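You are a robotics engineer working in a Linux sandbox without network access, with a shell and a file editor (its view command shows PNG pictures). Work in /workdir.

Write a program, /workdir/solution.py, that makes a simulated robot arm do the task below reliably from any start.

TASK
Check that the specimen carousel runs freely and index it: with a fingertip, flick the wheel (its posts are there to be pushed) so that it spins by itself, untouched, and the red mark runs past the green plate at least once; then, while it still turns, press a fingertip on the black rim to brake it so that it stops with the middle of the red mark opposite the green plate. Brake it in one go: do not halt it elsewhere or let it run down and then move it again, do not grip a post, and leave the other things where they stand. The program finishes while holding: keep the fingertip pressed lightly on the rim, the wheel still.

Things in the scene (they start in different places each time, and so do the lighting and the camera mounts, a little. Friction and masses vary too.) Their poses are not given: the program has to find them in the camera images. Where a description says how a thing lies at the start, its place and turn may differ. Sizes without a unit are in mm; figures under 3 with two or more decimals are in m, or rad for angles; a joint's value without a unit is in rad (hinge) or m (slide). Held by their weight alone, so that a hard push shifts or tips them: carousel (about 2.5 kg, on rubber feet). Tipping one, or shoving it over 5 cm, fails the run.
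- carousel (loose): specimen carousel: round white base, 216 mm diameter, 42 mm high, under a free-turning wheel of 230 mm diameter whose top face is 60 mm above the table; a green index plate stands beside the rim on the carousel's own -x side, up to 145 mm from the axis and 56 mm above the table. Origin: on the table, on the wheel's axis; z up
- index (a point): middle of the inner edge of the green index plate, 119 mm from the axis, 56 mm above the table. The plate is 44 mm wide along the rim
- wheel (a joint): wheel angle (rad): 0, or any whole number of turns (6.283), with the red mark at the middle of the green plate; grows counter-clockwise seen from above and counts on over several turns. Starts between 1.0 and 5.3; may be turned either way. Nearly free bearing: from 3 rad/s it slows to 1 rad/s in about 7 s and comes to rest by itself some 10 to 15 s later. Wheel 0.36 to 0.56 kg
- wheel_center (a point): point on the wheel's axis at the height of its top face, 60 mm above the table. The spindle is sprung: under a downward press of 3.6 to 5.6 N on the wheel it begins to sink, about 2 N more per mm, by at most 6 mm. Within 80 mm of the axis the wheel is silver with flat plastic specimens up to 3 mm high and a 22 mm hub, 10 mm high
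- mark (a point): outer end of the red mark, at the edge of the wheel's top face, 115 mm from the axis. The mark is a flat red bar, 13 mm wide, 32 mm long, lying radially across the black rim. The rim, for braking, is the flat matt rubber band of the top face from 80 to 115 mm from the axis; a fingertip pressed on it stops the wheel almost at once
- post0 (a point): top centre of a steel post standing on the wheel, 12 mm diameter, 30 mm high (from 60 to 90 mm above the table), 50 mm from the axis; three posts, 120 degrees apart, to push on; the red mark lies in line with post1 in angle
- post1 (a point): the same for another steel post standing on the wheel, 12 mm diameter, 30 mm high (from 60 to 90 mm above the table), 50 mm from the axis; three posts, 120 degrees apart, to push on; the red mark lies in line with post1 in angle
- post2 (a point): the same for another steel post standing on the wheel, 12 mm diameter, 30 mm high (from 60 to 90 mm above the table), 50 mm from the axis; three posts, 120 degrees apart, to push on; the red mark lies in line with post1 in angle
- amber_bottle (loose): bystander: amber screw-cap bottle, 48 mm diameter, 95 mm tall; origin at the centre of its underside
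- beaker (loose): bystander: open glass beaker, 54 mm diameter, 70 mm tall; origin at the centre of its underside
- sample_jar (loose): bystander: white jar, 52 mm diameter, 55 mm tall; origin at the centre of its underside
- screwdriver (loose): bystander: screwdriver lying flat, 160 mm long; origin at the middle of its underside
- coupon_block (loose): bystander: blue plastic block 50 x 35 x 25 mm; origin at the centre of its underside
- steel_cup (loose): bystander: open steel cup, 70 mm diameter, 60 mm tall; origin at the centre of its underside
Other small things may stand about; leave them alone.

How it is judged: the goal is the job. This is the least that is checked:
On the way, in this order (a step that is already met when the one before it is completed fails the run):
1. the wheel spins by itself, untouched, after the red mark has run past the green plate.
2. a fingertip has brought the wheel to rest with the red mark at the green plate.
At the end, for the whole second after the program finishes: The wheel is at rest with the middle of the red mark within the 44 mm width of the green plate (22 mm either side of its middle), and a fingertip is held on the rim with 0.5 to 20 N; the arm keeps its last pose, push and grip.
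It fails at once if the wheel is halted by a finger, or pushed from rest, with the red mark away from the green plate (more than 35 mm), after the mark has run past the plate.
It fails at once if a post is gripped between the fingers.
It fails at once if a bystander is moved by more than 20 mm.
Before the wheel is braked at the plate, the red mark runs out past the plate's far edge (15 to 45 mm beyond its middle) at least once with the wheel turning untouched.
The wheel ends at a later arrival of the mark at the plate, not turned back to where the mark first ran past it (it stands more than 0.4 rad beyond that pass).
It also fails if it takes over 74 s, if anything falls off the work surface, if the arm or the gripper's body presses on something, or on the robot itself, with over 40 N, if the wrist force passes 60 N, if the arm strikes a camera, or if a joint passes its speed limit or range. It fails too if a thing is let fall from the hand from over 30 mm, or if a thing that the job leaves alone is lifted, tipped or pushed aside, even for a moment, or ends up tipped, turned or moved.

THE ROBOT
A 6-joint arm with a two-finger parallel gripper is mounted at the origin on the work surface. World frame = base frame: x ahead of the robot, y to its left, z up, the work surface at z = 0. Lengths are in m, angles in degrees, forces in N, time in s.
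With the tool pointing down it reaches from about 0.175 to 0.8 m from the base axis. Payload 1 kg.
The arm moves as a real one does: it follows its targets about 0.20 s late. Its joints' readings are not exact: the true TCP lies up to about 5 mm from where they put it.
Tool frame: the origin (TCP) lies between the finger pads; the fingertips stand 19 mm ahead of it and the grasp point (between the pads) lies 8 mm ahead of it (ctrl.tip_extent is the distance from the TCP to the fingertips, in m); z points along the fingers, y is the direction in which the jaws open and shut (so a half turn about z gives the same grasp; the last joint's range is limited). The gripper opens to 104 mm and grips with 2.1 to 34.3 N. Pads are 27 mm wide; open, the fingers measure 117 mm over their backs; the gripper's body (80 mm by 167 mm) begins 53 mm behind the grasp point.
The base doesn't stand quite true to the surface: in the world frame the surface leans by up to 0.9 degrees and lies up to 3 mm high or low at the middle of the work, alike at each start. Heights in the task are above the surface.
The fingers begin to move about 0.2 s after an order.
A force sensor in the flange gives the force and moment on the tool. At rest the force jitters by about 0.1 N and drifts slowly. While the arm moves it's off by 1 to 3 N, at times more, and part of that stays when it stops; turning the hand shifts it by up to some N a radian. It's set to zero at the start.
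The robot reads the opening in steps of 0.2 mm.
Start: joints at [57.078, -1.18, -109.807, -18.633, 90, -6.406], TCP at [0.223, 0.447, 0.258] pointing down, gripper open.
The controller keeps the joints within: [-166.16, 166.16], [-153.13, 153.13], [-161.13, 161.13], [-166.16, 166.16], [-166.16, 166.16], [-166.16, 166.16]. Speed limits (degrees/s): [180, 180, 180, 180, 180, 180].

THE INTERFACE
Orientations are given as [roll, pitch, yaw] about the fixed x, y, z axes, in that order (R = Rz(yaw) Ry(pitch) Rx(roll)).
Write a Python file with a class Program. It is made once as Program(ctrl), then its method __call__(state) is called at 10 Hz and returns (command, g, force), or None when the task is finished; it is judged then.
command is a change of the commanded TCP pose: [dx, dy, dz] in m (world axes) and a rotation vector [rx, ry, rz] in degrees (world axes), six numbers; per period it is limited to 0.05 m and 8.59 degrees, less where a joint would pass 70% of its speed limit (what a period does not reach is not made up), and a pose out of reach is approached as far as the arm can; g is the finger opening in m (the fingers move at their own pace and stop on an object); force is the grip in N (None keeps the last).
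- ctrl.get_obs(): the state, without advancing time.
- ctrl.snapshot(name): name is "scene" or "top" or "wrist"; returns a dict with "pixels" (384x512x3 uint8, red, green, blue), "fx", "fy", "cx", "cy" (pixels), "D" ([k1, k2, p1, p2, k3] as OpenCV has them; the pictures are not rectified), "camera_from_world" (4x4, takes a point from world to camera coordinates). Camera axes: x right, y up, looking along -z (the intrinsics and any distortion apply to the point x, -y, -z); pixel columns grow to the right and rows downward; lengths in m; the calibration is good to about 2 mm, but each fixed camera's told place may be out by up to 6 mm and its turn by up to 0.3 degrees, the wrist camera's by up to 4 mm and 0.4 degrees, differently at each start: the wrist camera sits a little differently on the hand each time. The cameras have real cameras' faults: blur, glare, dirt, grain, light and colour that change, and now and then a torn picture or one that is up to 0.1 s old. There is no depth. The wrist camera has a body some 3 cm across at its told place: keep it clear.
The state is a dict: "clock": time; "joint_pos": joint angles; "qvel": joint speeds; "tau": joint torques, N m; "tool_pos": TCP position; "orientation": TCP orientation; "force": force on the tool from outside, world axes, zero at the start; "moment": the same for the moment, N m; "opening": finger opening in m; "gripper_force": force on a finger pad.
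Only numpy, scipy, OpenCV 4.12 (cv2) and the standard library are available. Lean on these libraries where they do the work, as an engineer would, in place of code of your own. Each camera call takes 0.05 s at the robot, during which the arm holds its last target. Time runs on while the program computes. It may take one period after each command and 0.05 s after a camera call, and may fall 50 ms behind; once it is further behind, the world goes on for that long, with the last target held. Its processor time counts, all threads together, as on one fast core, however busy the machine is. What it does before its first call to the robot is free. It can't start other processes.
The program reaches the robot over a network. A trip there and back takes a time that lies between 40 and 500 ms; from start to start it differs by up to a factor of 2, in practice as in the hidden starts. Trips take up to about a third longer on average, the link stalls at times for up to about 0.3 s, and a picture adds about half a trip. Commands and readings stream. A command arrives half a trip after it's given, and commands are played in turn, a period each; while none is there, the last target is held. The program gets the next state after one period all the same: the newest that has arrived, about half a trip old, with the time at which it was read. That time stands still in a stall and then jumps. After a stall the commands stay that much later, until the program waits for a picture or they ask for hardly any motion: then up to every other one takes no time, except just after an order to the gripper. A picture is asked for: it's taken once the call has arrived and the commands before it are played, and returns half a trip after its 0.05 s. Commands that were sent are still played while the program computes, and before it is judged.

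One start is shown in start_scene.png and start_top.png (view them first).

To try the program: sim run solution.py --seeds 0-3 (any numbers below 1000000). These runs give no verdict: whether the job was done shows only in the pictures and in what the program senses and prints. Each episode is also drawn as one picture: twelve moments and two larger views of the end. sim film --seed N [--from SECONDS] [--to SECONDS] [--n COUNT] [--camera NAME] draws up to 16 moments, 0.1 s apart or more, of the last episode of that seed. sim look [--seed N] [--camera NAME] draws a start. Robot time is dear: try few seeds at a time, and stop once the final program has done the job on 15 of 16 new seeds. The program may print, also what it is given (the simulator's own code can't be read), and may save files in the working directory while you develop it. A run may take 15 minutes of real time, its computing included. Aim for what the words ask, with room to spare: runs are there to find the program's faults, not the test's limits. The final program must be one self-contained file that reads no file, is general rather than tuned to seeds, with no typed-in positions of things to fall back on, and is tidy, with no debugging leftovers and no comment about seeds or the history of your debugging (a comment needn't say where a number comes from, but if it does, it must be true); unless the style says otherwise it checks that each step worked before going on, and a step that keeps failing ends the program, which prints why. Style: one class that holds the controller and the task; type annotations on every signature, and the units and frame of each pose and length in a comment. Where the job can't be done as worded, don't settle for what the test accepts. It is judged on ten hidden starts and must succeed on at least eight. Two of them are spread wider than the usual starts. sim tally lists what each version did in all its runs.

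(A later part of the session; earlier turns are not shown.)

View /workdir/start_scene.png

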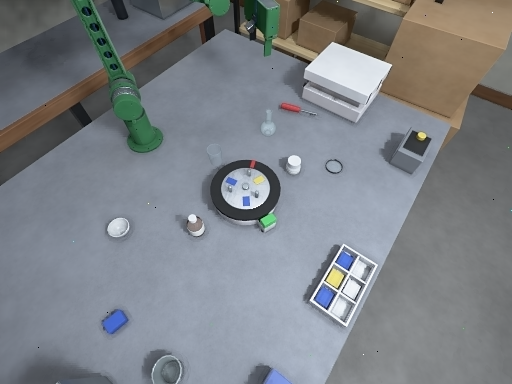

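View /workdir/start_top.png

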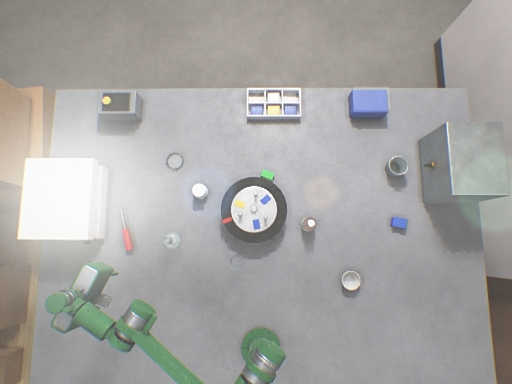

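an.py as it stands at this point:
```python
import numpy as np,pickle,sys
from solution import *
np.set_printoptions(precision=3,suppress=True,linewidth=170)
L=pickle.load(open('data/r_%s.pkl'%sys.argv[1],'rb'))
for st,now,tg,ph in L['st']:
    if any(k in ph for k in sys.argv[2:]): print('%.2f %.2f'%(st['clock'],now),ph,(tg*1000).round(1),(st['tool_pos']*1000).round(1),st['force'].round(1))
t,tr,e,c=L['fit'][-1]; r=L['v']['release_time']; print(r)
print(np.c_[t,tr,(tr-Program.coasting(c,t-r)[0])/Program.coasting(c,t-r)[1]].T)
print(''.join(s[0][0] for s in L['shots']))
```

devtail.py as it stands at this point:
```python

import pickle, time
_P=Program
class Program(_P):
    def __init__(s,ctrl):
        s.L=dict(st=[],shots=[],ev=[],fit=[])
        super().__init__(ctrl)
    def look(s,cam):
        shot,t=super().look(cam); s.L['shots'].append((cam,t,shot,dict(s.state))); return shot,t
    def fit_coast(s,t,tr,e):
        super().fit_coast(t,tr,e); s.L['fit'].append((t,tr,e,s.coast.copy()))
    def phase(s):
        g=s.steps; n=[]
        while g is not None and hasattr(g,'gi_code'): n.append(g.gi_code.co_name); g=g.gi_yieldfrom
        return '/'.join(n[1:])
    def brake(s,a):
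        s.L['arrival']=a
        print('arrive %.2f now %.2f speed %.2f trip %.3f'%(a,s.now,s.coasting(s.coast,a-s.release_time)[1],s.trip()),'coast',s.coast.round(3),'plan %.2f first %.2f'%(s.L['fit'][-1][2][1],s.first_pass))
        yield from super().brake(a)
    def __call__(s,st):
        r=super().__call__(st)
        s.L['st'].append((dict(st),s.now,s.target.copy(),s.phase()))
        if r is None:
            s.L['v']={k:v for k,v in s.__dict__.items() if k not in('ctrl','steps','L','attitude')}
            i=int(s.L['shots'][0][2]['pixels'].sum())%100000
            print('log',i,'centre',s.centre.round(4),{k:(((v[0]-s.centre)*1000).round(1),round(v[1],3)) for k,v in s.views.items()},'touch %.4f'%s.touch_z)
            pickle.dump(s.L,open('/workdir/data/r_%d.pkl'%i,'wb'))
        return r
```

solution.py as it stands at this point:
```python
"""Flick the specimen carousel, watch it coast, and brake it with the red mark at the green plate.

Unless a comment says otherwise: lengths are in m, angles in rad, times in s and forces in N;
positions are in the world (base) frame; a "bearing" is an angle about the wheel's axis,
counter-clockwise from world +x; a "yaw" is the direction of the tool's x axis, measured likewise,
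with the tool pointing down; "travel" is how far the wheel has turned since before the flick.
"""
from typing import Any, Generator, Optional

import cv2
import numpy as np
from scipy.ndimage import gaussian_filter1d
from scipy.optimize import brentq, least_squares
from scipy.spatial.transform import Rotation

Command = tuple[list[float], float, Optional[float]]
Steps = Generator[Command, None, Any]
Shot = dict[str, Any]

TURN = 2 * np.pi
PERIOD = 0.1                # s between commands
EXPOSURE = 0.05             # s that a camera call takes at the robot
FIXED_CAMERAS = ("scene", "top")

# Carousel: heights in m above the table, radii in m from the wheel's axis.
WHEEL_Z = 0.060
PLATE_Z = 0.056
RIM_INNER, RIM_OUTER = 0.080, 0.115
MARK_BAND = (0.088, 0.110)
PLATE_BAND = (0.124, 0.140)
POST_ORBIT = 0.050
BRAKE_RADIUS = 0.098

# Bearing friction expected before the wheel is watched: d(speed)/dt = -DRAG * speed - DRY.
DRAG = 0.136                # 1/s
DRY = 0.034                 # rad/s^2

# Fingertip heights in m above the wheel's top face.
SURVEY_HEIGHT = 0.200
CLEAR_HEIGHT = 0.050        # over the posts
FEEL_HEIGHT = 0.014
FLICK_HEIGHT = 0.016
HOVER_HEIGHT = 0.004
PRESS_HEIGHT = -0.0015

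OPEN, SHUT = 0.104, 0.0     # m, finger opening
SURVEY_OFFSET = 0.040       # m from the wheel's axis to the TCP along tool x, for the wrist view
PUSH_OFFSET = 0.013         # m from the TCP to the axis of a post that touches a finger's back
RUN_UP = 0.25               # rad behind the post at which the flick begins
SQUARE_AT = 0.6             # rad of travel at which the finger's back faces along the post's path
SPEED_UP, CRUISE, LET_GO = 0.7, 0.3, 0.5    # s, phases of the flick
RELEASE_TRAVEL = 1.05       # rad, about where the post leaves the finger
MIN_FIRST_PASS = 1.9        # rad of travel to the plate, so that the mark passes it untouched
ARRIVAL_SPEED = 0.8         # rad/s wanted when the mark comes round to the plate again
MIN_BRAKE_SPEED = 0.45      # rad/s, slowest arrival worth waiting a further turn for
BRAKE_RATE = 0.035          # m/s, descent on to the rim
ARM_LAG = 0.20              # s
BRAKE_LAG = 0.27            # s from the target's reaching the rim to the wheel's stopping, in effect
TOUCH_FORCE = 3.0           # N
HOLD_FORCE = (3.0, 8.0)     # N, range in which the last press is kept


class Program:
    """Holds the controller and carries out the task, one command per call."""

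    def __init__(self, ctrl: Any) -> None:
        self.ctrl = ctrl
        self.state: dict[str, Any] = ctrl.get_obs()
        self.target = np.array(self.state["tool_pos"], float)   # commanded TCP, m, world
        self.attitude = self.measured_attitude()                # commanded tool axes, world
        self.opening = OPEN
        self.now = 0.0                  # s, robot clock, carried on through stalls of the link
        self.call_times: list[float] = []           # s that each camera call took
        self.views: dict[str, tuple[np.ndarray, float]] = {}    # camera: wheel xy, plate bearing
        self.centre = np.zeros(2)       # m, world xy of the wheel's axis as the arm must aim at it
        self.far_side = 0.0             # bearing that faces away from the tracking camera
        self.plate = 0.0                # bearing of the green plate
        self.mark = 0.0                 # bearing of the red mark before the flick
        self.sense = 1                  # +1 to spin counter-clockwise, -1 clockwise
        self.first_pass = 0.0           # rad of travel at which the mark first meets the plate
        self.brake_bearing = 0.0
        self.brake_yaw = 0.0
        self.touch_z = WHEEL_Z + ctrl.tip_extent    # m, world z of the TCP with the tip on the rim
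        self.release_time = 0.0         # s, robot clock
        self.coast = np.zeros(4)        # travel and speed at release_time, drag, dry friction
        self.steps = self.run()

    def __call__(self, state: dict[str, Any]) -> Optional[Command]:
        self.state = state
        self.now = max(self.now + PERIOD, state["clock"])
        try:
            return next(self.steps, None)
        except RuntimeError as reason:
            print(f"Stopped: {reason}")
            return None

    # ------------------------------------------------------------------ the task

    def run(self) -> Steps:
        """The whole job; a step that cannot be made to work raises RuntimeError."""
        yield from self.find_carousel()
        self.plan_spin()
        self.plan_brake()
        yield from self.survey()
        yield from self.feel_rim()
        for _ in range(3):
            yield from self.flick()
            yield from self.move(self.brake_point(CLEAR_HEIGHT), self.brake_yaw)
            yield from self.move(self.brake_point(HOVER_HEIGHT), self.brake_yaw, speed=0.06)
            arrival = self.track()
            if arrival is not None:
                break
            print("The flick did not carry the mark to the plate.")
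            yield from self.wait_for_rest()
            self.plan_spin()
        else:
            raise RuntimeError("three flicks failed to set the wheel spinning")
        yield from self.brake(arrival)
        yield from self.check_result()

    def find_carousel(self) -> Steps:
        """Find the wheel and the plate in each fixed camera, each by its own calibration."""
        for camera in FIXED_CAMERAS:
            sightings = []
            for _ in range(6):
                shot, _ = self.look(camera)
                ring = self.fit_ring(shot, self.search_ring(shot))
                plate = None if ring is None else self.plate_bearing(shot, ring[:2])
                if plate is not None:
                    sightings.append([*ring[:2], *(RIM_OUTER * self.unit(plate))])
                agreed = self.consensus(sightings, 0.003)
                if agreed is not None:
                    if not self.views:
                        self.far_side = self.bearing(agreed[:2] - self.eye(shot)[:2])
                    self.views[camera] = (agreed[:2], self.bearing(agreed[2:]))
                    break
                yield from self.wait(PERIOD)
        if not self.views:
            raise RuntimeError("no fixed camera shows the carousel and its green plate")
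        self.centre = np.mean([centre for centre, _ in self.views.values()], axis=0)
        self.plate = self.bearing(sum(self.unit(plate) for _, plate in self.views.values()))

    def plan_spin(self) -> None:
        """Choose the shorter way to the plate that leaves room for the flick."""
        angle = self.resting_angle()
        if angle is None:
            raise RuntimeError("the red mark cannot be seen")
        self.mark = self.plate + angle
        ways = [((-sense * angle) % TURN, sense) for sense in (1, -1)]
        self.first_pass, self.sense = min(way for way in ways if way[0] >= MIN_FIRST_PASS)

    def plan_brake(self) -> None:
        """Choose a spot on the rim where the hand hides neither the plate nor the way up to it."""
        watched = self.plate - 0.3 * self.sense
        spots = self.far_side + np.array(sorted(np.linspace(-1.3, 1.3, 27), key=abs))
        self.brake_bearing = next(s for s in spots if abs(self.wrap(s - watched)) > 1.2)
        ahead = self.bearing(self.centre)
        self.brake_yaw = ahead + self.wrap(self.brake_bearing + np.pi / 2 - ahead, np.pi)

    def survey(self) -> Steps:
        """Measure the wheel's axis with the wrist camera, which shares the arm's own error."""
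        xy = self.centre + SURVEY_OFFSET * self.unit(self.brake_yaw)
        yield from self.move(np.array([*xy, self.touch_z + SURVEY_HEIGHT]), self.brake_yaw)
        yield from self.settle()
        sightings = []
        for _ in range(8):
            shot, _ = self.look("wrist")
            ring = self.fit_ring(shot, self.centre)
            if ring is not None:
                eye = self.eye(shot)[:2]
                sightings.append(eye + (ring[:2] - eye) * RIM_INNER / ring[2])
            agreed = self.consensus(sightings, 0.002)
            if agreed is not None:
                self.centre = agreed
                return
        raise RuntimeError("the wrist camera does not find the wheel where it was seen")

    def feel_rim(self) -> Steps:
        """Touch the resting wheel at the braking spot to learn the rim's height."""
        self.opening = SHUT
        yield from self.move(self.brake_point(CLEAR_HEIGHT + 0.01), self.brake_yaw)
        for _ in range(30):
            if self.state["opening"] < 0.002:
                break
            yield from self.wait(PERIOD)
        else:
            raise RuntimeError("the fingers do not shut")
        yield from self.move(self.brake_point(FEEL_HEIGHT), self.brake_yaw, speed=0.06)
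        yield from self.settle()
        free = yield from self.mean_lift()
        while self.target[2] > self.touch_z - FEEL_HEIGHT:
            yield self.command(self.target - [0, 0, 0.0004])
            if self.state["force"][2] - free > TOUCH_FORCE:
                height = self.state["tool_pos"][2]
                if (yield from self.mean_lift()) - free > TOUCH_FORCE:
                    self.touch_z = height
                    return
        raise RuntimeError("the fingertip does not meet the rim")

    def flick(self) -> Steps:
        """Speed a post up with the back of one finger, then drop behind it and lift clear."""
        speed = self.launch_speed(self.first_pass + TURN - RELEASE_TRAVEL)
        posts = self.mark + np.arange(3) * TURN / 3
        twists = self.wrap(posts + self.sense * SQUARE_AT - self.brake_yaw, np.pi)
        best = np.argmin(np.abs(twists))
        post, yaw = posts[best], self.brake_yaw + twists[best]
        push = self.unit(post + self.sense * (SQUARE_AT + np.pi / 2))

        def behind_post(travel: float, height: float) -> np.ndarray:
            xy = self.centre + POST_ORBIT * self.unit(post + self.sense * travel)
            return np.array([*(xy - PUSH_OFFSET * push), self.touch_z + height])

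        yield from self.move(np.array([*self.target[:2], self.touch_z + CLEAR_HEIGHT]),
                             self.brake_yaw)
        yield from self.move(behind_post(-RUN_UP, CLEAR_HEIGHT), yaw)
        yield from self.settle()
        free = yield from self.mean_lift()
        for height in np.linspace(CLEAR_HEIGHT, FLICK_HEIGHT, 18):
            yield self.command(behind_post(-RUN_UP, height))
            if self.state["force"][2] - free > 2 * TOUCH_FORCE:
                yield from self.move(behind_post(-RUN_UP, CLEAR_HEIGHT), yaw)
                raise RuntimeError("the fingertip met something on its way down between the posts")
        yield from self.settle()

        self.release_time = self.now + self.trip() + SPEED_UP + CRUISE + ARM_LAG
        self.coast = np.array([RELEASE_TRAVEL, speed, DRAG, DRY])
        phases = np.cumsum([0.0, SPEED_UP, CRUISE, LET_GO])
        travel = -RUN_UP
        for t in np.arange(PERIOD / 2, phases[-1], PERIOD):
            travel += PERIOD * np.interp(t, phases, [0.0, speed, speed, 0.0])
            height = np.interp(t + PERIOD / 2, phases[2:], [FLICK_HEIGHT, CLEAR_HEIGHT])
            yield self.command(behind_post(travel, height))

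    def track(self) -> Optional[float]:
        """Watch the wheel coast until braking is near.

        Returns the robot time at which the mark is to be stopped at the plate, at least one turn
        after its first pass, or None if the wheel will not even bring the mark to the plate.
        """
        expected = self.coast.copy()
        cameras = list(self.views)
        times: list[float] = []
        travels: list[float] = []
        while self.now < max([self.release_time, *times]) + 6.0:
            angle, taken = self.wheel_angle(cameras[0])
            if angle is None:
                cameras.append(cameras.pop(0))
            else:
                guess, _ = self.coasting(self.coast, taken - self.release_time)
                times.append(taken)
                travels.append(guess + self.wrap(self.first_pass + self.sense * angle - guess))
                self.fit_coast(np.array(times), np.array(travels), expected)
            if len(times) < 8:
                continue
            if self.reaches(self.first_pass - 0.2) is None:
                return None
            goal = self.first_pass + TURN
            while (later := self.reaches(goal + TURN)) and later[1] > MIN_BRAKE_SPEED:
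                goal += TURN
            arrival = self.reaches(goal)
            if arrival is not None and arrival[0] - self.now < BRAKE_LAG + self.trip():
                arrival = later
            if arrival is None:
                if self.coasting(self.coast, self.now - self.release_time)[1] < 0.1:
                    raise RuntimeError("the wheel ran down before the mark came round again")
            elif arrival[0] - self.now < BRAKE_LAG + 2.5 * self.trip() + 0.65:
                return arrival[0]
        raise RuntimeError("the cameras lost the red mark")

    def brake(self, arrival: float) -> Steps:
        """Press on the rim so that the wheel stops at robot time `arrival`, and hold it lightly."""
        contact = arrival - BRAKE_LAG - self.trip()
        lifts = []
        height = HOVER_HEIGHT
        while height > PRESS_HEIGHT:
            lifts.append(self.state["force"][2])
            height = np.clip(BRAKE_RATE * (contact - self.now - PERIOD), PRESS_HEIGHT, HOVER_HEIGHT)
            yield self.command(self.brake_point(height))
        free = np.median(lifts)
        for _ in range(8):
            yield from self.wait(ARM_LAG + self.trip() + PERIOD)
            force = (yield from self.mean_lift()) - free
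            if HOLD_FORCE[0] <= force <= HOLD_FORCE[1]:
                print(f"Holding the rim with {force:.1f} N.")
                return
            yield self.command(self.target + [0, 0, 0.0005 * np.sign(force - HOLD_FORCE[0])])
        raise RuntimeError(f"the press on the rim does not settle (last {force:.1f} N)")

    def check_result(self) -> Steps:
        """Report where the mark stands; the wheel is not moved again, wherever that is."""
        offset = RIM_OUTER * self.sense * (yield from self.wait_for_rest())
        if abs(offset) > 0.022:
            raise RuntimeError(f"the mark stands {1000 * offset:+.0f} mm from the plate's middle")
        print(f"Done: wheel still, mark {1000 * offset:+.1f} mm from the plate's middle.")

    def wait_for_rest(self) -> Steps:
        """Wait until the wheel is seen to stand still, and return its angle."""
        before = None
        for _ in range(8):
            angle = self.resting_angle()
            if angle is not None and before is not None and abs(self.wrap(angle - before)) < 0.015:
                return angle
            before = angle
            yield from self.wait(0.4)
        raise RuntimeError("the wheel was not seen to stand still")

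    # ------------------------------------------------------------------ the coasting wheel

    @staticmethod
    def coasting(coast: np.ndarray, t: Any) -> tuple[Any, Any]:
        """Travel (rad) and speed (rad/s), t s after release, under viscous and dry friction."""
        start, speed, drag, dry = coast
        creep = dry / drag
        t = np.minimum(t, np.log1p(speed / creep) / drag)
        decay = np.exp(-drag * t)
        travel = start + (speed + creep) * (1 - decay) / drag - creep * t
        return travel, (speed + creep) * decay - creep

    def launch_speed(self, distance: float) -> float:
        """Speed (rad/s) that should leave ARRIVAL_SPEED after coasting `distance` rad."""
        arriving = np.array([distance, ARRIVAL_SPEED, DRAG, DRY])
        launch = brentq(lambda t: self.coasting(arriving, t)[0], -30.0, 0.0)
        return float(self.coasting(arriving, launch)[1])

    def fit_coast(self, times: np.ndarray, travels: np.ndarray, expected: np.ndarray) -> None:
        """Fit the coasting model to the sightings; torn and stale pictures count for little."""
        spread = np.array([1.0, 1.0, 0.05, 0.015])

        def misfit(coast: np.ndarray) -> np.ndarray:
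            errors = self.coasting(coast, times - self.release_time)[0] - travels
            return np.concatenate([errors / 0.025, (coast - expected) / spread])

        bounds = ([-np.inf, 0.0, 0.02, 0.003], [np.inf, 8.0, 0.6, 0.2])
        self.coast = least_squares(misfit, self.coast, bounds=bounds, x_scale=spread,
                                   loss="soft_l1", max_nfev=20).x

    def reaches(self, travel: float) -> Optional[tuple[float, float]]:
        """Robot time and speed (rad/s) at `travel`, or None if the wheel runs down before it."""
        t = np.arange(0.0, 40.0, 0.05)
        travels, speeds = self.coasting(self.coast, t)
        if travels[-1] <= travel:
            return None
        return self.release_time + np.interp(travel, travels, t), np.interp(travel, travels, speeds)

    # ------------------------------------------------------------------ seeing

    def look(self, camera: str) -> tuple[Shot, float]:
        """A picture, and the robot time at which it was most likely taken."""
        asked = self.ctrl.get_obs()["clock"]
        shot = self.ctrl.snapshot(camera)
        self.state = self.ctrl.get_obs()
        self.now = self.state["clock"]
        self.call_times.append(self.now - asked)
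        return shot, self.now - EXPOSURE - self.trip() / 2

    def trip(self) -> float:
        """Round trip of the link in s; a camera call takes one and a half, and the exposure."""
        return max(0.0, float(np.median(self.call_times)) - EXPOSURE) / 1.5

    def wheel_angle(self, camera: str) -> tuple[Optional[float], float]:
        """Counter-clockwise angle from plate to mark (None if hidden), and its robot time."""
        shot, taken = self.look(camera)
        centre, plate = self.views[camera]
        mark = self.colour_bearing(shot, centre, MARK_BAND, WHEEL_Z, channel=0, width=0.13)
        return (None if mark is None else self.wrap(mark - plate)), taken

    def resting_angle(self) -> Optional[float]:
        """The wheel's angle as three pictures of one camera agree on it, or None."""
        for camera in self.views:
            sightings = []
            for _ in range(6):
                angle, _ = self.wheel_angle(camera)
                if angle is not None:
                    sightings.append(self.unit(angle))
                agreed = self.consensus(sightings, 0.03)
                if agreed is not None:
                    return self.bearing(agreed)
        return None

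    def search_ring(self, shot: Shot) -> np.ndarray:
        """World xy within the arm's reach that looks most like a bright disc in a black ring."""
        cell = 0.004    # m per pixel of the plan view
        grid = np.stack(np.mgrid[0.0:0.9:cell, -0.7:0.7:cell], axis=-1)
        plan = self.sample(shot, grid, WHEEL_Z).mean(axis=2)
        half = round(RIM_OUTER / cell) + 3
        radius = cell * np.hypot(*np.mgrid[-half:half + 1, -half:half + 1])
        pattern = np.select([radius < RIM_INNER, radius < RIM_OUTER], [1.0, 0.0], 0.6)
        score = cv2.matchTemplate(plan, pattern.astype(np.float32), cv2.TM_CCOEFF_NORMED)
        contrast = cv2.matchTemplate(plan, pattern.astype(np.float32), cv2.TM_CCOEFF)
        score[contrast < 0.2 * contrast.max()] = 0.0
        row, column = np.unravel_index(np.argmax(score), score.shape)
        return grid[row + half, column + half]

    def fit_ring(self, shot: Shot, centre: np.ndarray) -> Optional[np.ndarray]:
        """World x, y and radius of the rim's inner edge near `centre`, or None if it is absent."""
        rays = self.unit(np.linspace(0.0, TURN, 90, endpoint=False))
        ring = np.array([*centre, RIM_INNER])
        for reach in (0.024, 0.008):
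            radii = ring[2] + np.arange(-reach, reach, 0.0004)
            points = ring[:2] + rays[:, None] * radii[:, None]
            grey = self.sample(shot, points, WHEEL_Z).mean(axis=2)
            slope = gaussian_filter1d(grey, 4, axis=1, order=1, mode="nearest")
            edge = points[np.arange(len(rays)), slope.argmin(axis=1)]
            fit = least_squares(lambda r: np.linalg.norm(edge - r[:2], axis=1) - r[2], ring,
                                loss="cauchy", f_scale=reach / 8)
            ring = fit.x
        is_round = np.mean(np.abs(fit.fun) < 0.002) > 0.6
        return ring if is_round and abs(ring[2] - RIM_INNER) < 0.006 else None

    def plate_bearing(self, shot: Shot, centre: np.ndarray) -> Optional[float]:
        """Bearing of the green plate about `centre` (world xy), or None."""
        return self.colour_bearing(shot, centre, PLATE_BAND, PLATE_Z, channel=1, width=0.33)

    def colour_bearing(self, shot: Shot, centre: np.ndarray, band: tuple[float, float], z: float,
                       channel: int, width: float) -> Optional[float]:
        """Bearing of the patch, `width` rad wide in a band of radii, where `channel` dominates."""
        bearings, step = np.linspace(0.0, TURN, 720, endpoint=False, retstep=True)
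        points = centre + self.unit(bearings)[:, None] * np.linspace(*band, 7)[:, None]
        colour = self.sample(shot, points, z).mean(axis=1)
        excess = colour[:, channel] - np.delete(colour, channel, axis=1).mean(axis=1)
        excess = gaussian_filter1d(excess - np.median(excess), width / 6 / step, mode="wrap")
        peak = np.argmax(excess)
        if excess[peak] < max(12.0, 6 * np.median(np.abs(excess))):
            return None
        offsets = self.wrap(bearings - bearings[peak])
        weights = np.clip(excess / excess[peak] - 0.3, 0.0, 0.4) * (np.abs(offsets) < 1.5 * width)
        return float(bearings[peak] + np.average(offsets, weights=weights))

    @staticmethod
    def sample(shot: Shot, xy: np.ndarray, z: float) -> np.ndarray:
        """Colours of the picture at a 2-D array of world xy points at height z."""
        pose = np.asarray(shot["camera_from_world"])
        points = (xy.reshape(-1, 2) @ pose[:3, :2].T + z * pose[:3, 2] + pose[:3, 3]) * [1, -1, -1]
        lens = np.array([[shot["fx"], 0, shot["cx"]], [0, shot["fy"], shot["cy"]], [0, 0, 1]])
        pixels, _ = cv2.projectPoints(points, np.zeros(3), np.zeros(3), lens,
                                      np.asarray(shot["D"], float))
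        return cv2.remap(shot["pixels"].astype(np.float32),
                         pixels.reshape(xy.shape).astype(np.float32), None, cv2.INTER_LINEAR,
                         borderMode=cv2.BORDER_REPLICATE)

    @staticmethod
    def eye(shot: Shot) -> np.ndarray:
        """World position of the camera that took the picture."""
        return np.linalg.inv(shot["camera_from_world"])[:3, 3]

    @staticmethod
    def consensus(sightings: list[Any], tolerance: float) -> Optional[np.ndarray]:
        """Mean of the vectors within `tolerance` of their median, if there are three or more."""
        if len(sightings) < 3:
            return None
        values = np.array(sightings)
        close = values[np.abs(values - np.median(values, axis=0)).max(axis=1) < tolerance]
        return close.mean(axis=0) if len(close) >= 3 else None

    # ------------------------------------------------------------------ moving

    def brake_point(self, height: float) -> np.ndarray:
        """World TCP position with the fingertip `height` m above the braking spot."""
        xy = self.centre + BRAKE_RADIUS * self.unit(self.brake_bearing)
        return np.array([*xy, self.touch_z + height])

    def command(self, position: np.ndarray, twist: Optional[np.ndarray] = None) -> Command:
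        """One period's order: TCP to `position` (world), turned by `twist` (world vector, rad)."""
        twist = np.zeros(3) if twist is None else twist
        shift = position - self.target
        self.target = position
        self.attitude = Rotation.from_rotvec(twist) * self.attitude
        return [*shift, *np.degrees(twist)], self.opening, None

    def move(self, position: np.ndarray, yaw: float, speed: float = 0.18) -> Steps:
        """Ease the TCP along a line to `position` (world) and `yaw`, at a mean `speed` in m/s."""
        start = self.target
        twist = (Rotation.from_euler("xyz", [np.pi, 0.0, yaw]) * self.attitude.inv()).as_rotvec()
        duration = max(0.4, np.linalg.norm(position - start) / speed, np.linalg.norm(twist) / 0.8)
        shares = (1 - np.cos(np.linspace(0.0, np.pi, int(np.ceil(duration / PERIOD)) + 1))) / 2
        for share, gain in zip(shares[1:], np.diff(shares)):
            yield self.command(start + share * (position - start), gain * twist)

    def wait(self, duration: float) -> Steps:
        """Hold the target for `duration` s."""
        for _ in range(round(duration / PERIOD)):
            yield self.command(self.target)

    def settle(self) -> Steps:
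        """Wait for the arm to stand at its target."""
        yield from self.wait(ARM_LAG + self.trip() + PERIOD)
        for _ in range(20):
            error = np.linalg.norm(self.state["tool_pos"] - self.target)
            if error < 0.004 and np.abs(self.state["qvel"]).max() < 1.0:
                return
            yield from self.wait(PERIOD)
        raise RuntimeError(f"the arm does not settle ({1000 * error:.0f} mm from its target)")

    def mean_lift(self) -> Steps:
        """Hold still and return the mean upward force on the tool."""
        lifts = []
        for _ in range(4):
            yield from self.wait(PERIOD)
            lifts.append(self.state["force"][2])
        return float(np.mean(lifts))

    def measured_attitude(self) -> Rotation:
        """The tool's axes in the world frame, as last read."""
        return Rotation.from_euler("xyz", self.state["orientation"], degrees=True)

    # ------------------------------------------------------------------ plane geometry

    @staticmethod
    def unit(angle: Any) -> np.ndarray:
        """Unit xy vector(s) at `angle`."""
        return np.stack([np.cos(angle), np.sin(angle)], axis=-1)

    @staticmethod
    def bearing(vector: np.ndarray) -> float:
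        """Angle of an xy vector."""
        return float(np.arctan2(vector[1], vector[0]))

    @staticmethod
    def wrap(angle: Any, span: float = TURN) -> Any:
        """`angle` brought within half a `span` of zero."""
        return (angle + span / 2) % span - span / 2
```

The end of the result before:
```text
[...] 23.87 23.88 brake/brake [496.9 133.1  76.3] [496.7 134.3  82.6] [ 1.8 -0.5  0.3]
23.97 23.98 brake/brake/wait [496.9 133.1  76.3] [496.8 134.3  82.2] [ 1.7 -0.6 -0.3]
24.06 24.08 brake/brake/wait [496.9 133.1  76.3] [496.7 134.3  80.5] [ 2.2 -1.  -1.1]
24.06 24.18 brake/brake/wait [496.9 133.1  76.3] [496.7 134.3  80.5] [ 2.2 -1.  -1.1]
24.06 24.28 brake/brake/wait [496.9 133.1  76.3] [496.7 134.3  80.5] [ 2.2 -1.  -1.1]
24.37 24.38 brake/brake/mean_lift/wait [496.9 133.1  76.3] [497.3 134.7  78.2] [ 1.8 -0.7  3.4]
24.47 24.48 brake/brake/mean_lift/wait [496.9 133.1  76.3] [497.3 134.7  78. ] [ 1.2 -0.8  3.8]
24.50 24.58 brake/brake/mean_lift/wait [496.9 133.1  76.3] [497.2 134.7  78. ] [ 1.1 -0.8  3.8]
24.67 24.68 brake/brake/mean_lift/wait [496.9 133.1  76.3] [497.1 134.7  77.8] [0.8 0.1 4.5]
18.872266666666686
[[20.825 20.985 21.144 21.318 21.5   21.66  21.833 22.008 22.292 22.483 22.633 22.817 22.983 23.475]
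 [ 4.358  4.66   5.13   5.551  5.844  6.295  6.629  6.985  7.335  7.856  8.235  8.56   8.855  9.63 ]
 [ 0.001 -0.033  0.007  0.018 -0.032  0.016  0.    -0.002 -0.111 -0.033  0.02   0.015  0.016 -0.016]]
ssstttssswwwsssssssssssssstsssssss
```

```bash
cd /workdir; cat > ed.py <<'E'
s=open('solution.py').read()
def rep(a,b):
    global s
    assert s.count(a)==1,a
    s=s.replace(a,b)
def between(a,b,new):
    global s
    i=s.index(a); j=s.index(b,i); s=s[:i]+new+s[j:]
rep("PRESS_HEIGHT = -0.0015","PRESS_HEIGHT = -0.003")
rep("TOUCH_FORCE = 3.0           # N\n","TOUCH_FORCE = 3.0           # N\nSTIFFNESS = 2700.0          # N per m that the TCP reads lower once the fingertip is on the rim\nCREEP = 0.0005              # m per period on to the resting rim and off it\n")
rep("SURVEY_OFFSET = 0.040 ","SURVEY_YAWS = (1.1, -0.6)   # rad from the direction base to wheel, for the wrist views\nSURVEY_OFFSET = 0.040 ")
rep("along tool x, for the wrist view\n","along tool x, in those views\n")
rep("""        self.plan_spin()
        self.plan_brake()""","""        self.plan_spin(self.resting_angle())
        self.plan_brake()""")
rep("""            yield from self.flick()
""","""            self.plan_spin((yield from self.wait_for_rest()))
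            yield from self.flick()
""")
rep("""            yield from self.wait_for_rest()
            self.plan_spin()
""","""            yield from self.move(self.brake_point(CLEAR_HEIGHT), self.brake_yaw)
""")
rep('''    def plan_spin(self) -> None:
        """Choose the shorter way to the plate that leaves room for the flick."""
        angle = self.resting_angle()
        if angle is None:
            raise RuntimeError("the red mark cannot be seen")
''','''    def plan_spin(self, angle: Optional[float]) -> None:
        """From the wheel's angle, choose the shorter way to the plate that has room for a flick."""
        if angle is None:
            raise RuntimeError("the red mark cannot be seen")
''')
between("    def plan_brake","        ahead = self.bearing",'''    def plan_brake(self) -> None:
        """Choose a spot on the rim where the hand hides neither the plate nor the resting mark."""
        watched = self.plate - 0.3 * self.sense
        spots = self.far_side + np.linspace(-np.pi, np.pi, 72)
        hiding = (np.maximum(0.0, 1.2 - np.abs(self.wrap(spots - watched)))
                  + np.maximum(0.0, 0.8 - np.abs(self.wrap(spots - self.mark))))
        self.brake_bearing = spots[np.argmin(np.abs(spots - self.far_side) + 4 * hiding)]
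''')
between("    def survey","    def feel_rim",'''    def survey(self) -> Steps:
        """Measure the wheel's axis with the wrist camera, which shares the arm's own error.

        The error of the camera's mount turns with the hand, so views at two yaws remove it.
        """
        equations, seen = [], []
        for yaw in self.bearing(self.centre) + np.array(SURVEY_YAWS):
            xy = self.centre + SURVEY_OFFSET * self.unit(yaw)
            yield from self.move(np.array([*xy, self.touch_z + SURVEY_HEIGHT]), yaw)
            yield from self.settle()
            seen.append(self.axis_from_wrist())
            equations.append(np.c_[np.eye(2), self.unit(yaw), self.unit(yaw + np.pi / 2)])
        self.centre = np.linalg.solve(np.vstack(equations), np.concatenate(seen))[:2]
        # The arm is at rest: count further moves from where it reads itself to be.
        self.target = np.array(self.state["tool_pos"], float)

''')
between("        while self.target[2] > self.touch_z - FEEL","    def flick",'''        while self.target[2] > self.touch_z - FEEL_HEIGHT - 0.004:
            yield self.command(self.target - [0, 0, CREEP])
            force = self.state["force"][2] - free
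            height = self.state["tool_pos"][2]
            if force > TOUCH_FORCE and (yield from self.mean_lift()) - free > TOUCH_FORCE:
                break
        else:
            raise RuntimeError("the fingertip does not meet the rim")
        self.touch_z = height + force / STIFFNESS
        # A brisk lift would set the wheel drifting.
        while self.target[2] < self.touch_z + 0.002:
            yield self.command(self.target + [0, 0, CREEP])
        yield from self.move(self.brake_point(CLEAR_HEIGHT), self.brake_yaw, speed=0.06)

''')
rep("""        yield from self.move(np.array([*self.target[:2], self.touch_z + CLEAR_HEIGHT]),
                             self.brake_yaw)
""","")
rep("""        travels: list[float] = []
""","""        travels = np.empty(0)
""")
rep("""                travels.append(guess + self.wrap(self.first_pass + self.sense * angle - guess))
                self.fit_coast(np.array(times), np.array(travels), expected)
""","""                travel = guess + self.wrap(self.first_pass + self.sense * angle - guess)
                travels = np.append(travels, travel)
                self.fit_coast(np.array(times), travels, expected)
                # Whole turns are counted by tracing the motion back to the flick.
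                miscount = TURN * round((self.coast[0] - RELEASE_TRAVEL) / TURN)
                travels -= miscount
                self.coast[0] -= miscount
""")
rep("""        before = None
        for _ in range(8):""","""        before = None
        for _ in range(12):""")
rep("    def search_ring",'''    def axis_from_wrist(self) -> np.ndarray:
        """World xy of the wheel's axis as three wrist pictures agree on it."""
        sightings = []
        for _ in range(8):
            shot, _ = self.look("wrist")
            ring = self.fit_ring(shot, self.centre)
            if ring is not None:
                eye = self.eye(shot)[:2]
                sightings.append(eye + (ring[:2] - eye) * RIM_INNER / ring[2])
            agreed = self.consensus(sightings, 0.002)
            if agreed is not None:
                return agreed
        raise RuntimeError("the wrist camera does not find the wheel where it was seen")

    def search_ring''')
rep("""        duration = max(0.4, np.linalg.norm(position - start) / speed, np.linalg.norm(twist) / 0.8)
""","""        duration = max(0.6, np.linalg.norm(position - start) / speed, np.linalg.norm(twist) / 0.85)
""")
open('solution.py','w').write(s)
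E
python3 ed.py
python3 - <<'E'
s=open('/workdir/devtail.py').read()
s=s.replace("s.L['fit'].append((t,tr,","s.L['fit'].append((t,tr.copy(),").replace("    def phase","""    def plan_spin(s,a):
        print('angle',a,round(s.now,1)); super().plan_spin(a)
    def axis_from_wrist(s):
        r=super().axis_from_wrist(); print('wrist',r.round(4)); return r
    def phase""")
open('/workdir/devtail.py','w').write(s)
E
cat solution.py devtail.py > dev.py; time sim run dev.py --seeds 1-3
```

```text
seed 1: ran (31.83 s, 0.06 s of it while the program computed)
  peaks (forces smoothed over 0.04 s; joint_speed as a share of its limit): {'wrist_N': 5.59, 'joint_speed': 0.38}
  printed:
    angle 2.3538480955430243 2.0
    wrist [0.4422 0.1318]
    wrist [0.4457 0.1388]
    angle 2.36513213280085 17.9
    arrive 28.44 now 27.51 speed 0.91 trip 0.083 coast [1.095 1.903 0.108 0.032] plan 2.03 first 2.37
    Holding the rim with 4.1 N.
    Done: wheel still, mark -3.8 mm from the plate's middle.
    log 93970 centre [0.447  0.1337] {'scene': (array([3.4, 1. ]), -0.295), 'top': (array([-1.4,  9.1]), -0.285)} touch 0.0802
seed 2: ran (34.58 s, 0.11 s of it while the program computed)
  peaks (forces smoothed over 0.04 s; joint_speed as a share of its limit): {'wrist_N': 6.28, 'joint_speed': 0.38}
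  printed:
    angle -2.6905884721488333 2.0
    wrist [ 0.5376 -0.0298]
    wrist [ 0.5371 -0.0245]
    angle -2.6742170225924013 20.3
    arrive 31.18 now 30.21 speed 0.81 trip 0.078 coast [1.245 2.197 0.155 0.035] plan 2.07 first 2.67
    Holding the rim with 4.8 N.
    Done: wheel still, mark +1.8 mm from the plate's middle.
    log 79193 centre [ 0.5397 -0.027 ] {'scene': (array([1.4, 3.5]), 0.9), 'top': (array([10.3, -0.2]), 0.918)} touch 0.0783
seed 3: ran (34.46 s, 0.22 s of it while the program computed)
  peaks (forces smoothed over 0.04 s; joint_speed as a share of its limit): {'wrist_N': 6.17, 'joint_speed': 0.4}
  printed:
    angle 1.369503965374686 1.8
    wrist [0.5654 0.0023]
    wrist [0.5681 0.0041]
    angle 1.387243382844423 19.0
    arrive 31.22 now 30.19 speed 0.83 trip 0.061 coast [1.317 2.196 0.116 0.033] plan 2.41 first 4.90
    Holding the rim with 4.2 N.
    Done: wheel still, mark -6.3 mm from the plate's middle.
    log 93682 centre [0.5676 0.002 ] {'scene': (array([2.8, 0.4]), -2.513), 'top': (array([ 4.7, -4.3]), -2.548)} touch 0.0792
seed 1 drawn, picture: /workdir/pics/film_8_1.png
seed 2 drawn, picture: /workdir/pics/film_8_2.png
seed 3 drawn, picture: /workdir/pics/film_8_3.png
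3 run

real	1m4.795s
user	0m0.042s
sys	0m0.008s
```

```bash
cd /workdir; cat > ends.py <<'E'
import cv2,sys,numpy as np
ims=[cv2.imread(f)[675:] for f in sys.argv[1:]]
ims=[np.hstack([cv2.resize(i[:,:600],(400,300)),cv2.resize(i[140:330,780:1020],(380,300),interpolation=cv2.INTER_CUBIC)]) for i in ims]
if len(ims)%2: ims.append(ims[0]*0)
cv2.imwrite('v.png',np.vstack([np.hstack(ims[i:i+2]) for i in range(0,len(ims),2)]))
E
python3 ends.py pics/film_8_*; python3 an.py 79193 brake; python3 an.py 93970 xx;python3 an.py 93682 xx; sim film --seed 2 --from 22.6 --to 25.6 --n 16 --camera wrist
```

View /workdir/v.png

```text
27.31 30.21 brake/brake [489.2  57.1  82.3] [489.3  56.9 101.7] [-0.8 -0.4  0.2]
30.31 30.31 brake/brake [489.2  57.1  82.3] [489.2  57.1  82.3] [-0.2 -1.1  0.5]
30.41 30.41 brake/brake [489.2  57.1  82.3] [489.2  57.1  82.3] [-0.3 -0.8  0.6]
30.50 30.51 brake/brake [489.2  57.1  82.3] [489.2  57.1  82.3] [-0.2 -0.9  0.4]
30.61 30.61 brake/brake [489.2  57.1  82.3] [489.2  57.1  82.3] [-0.2 -0.8  0.4]
30.63 30.71 brake/brake [489.2  57.1  79.2] [489.2  57.1  82.3] [-0.5 -0.9  0.4]
30.63 30.81 brake/brake [489.2  57.1  75.7] [489.2  57.1  82.3] [-0.5 -0.9  0.4]
30.91 30.91 brake/brake [489.2  57.1  75.3] [489.2  57.1  82.3] [-0.2 -1.   0.4]
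31.01 31.01 brake/brake/wait [489.2  57.1  75.3] [489.2  57.1  82.3] [-0.3 -1.   0.6]
31.10 31.11 brake/brake/wait [489.2  57.1  75.3] [489.3  57.1  81.4] [-0.3 -1.1  0.4]
31.20 31.21 brake/brake/wait [489.2  57.1  75.3] [489.2  57.1  79. ] [ 0.1 -1.3 -0. ]
31.31 31.31 brake/brake/wait [489.2  57.1  75.3] [489.7  57.3  77.5] [-0.7 -0.3  3.3]
31.41 31.41 brake/brake/mean_lift/wait [489.2  57.1  75.3] [490.   57.5  77. ] [-1.3  0.6  4.2]
31.49 31.51 brake/brake/mean_lift/wait [489.2  57.1  75.3] [490.1  57.6  76.7] [-1.3  0.5  4.7]
31.61 31.61 brake/brake/mean_lift/wait [489.2  57.1  75.3] [490.1  57.6  76.5] [-1.5  0.8  4.8]
31.71 31.71 brake/brake/mean_lift/wait [489.2  57.1  75.3] [490.1  57.6  76.5] [-1.5  0.8  5.5]
25.69450000000006
[[27.469 27.644 27.786 27.961 28.119 28.269 28.478 28.636 28.794 28.953 29.111 29.278 29.469 29.636 29.794 29.953 30.119]
 [ 4.6    4.869  5.12   5.375  5.596  5.739  6.107  6.308  6.457  6.717  6.918  7.103  7.273  7.506  7.676  7.833  8.001]
 [-0.002 -0.008  0.013  0.008  0.001 -0.048  0.01   0.004 -0.04   0.009  0.015  0.005 -0.038  0.005  0.006 -0.002 -0.003]]
ssstttssswwwwwwsssssssssssssssssssssssssssss
22.875033333333377
[[24.783 24.942 25.108 25.275 25.442 25.608 25.783 25.933 26.125 26.3   26.9   27.067 27.242 27.417]
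 [ 4.312  4.561  4.806  5.035  5.271  5.501  5.694  5.956  6.165  6.354  6.957  7.273  7.469  7.658]
 [-0.007  0.003  0.005  0.     0.004  0.007 -0.023  0.029  0.003 -0.02  -0.112  0.003  0.008  0.011]]
ssstttssswwwwwwssssssssssssssssstssssssssss
24.27783333333339
[[26.185 26.311 26.46  26.603 26.736 26.878 27.003 27.144 27.303 27.436 27.578 27.703 27.861 27.986 28.136 28.286 28.428 28.561 28.703 28.853 28.986 29.128 29.819
  29.961 30.111]
 [ 5.018  5.244  5.48   5.711  5.87   6.145  6.364  6.579  6.779  6.987  7.191  7.298  7.531  7.77   7.868  8.139  8.318  8.462  8.674  8.841  9.004  9.127  9.893
  10.031 10.177]
 [-0.001  0.007  0.    -0.001 -0.035 -0.001  0.016  0.017 -0.006  0.004  0.006 -0.043 -0.032  0.021 -0.055  0.005  0.005 -0.012  0.02   0.011  0.017 -0.016  0.003
  -0.002 -0.005]]
ssstttssswwwwwwssssssssssssssssssssssssssssststsssssssss
picture: /workdir/pics/part_0_2.png
```

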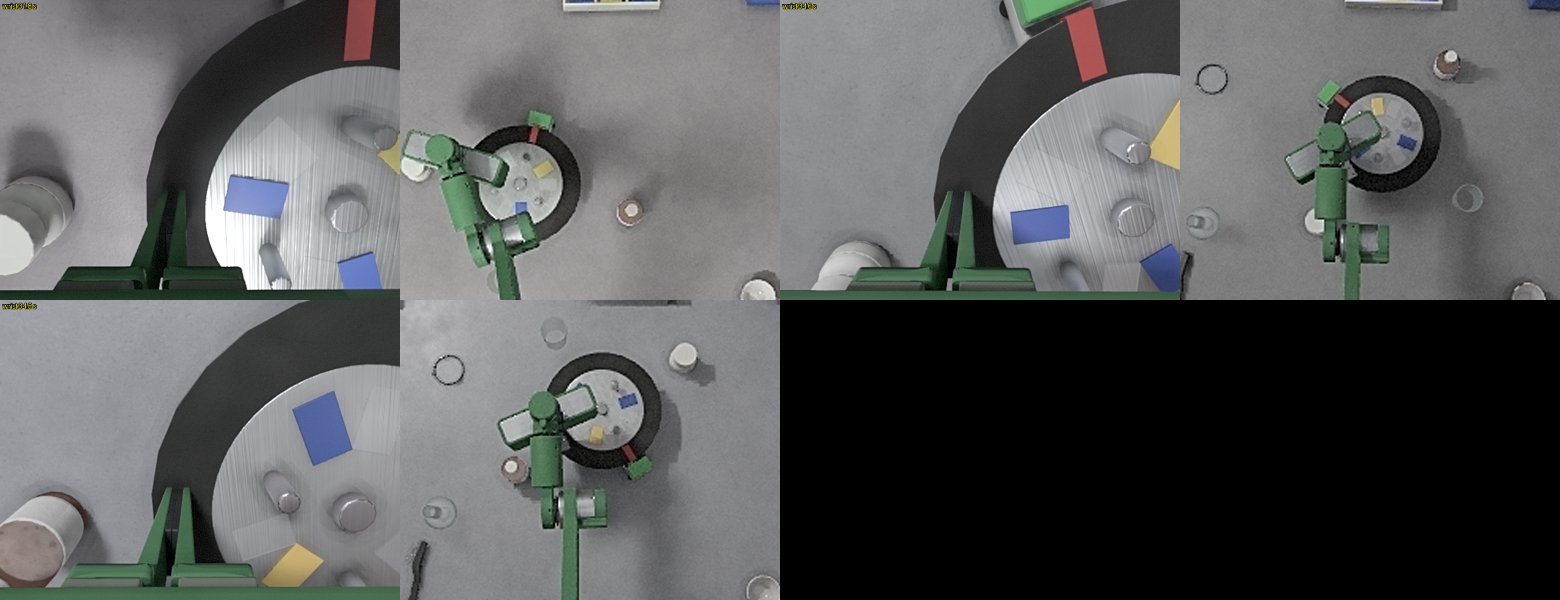

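View /workdir/pics/part_0_2.png

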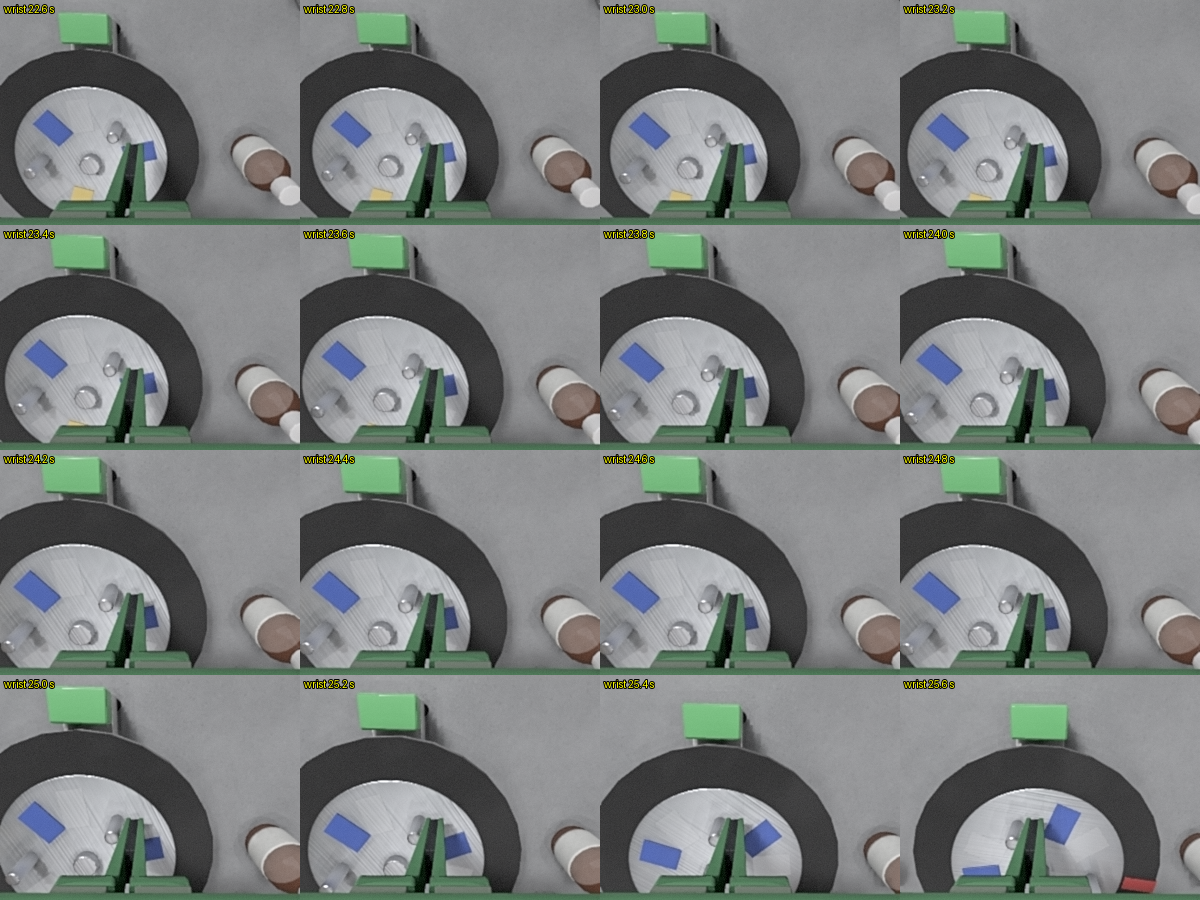

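```bash
cd /workdir; cat > t1.py <<'E'
import numpy as np,pickle,glob,sys
from solution import *
p=Program.__new__(Program)
def peaks(shot,c,band,z,ch,w):
    b,step=np.linspace(0,TURN,720,endpoint=False,retstep=True)
    col=p.sample(shot,c+p.unit(b)[:,None]*np.linspace(*band,7)[:,None],z).mean(1)
    e=col[:,ch]-np.delete(col,ch,1).mean(1); e=gaussian_filter1d(e-np.median(e),w/6/step,mode='wrap')
    k=e.argmax(); return e[k], e[np.abs(p.wrap(b-b[k]))>2*w].max()
for f in sorted(glob.glob('data/r_*')):
    L=pickle.load(open(f,'rb')); v=L['v']; print(f)
    for cam in v['views']:
        sh=[s[2] for s in L['shots'] if s[0]==cam]; c=v['views'][cam][0]
        r=np.array([peaks(s,c,MARK_BAND,WHEEL_Z,0,.13) for s in sh])
        print('  ',cam,'plate %.3f'%v['views'][cam][1],np.round(peaks(sh[0],c,PLATE_BAND,PLATE_Z,1,.33)),'red',np.sort(r[:,0])[:6].round(),'med',np.median(r[:,0]).round(),'2nd',r[:,1].max().round())
    o=[]
    for s in L['shots']:
        if s[0]=='wrist':
            r=p.fit_ring(s[2],v['centre']); b=None if r is None else p.plate_bearing(s[2],r[:2]); o.append(None if b is None else round(p.wrap(b),3))
    print('   wrist',o,r)
E
python3 t1.py
```

```text
data/r_52765.pkl
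   scene plate 0.612 [65.  3.] red [ 7. 25. 28. 37. 39. 39.] med 56.0 2nd 4.0
   top plate 0.629 [66.  1.] red [  4. 111. 111. 111.] med 111.0 2nd 4.0
   wrist [0.624, 0.621, 0.625] [0.55238831 0.05253343 0.08105886]
data/r_79193.pkl
   scene plate 0.900 [73.  1.] red [44. 46. 47. 47. 48. 48.] med 66.0 2nd 2.0
   top plate 0.918 [91.  2.] red [ 98. 100. 103.] med 100.0 2nd 6.0
   wrist [0.909, 0.91, 0.91, 0.895, 0.895, 0.883] [ 0.53685527 -0.02421723  0.08034297]
data/r_93682.pkl
   scene plate -2.513 [81.  1.] red [ 1.  1. 46. 48. 48. 50.] med 82.0 2nd 2.0
   top plate -2.548 [89.  1.] red [  2.   8. 104. 104. 104.] med 104.0 2nd 2.0
   wrist [-2.545, -2.546, -2.546, -2.434, -2.434, -2.434] [0.56716132 0.004866   0.08081559]
data/r_93970.pkl
   scene plate -0.295 [76.  2.] red [ 1. 13. 15. 35. 35. 40.] med 51.0 2nd 2.0
   top plate -0.285 [101.   1.] red [  8. 117. 117. 117.] med 117.0 2nd 6.0
   wrist [-0.266, -0.266, -0.264, -0.281, -0.281, -0.281] [0.44468839 0.13916647 0.08073008]
```

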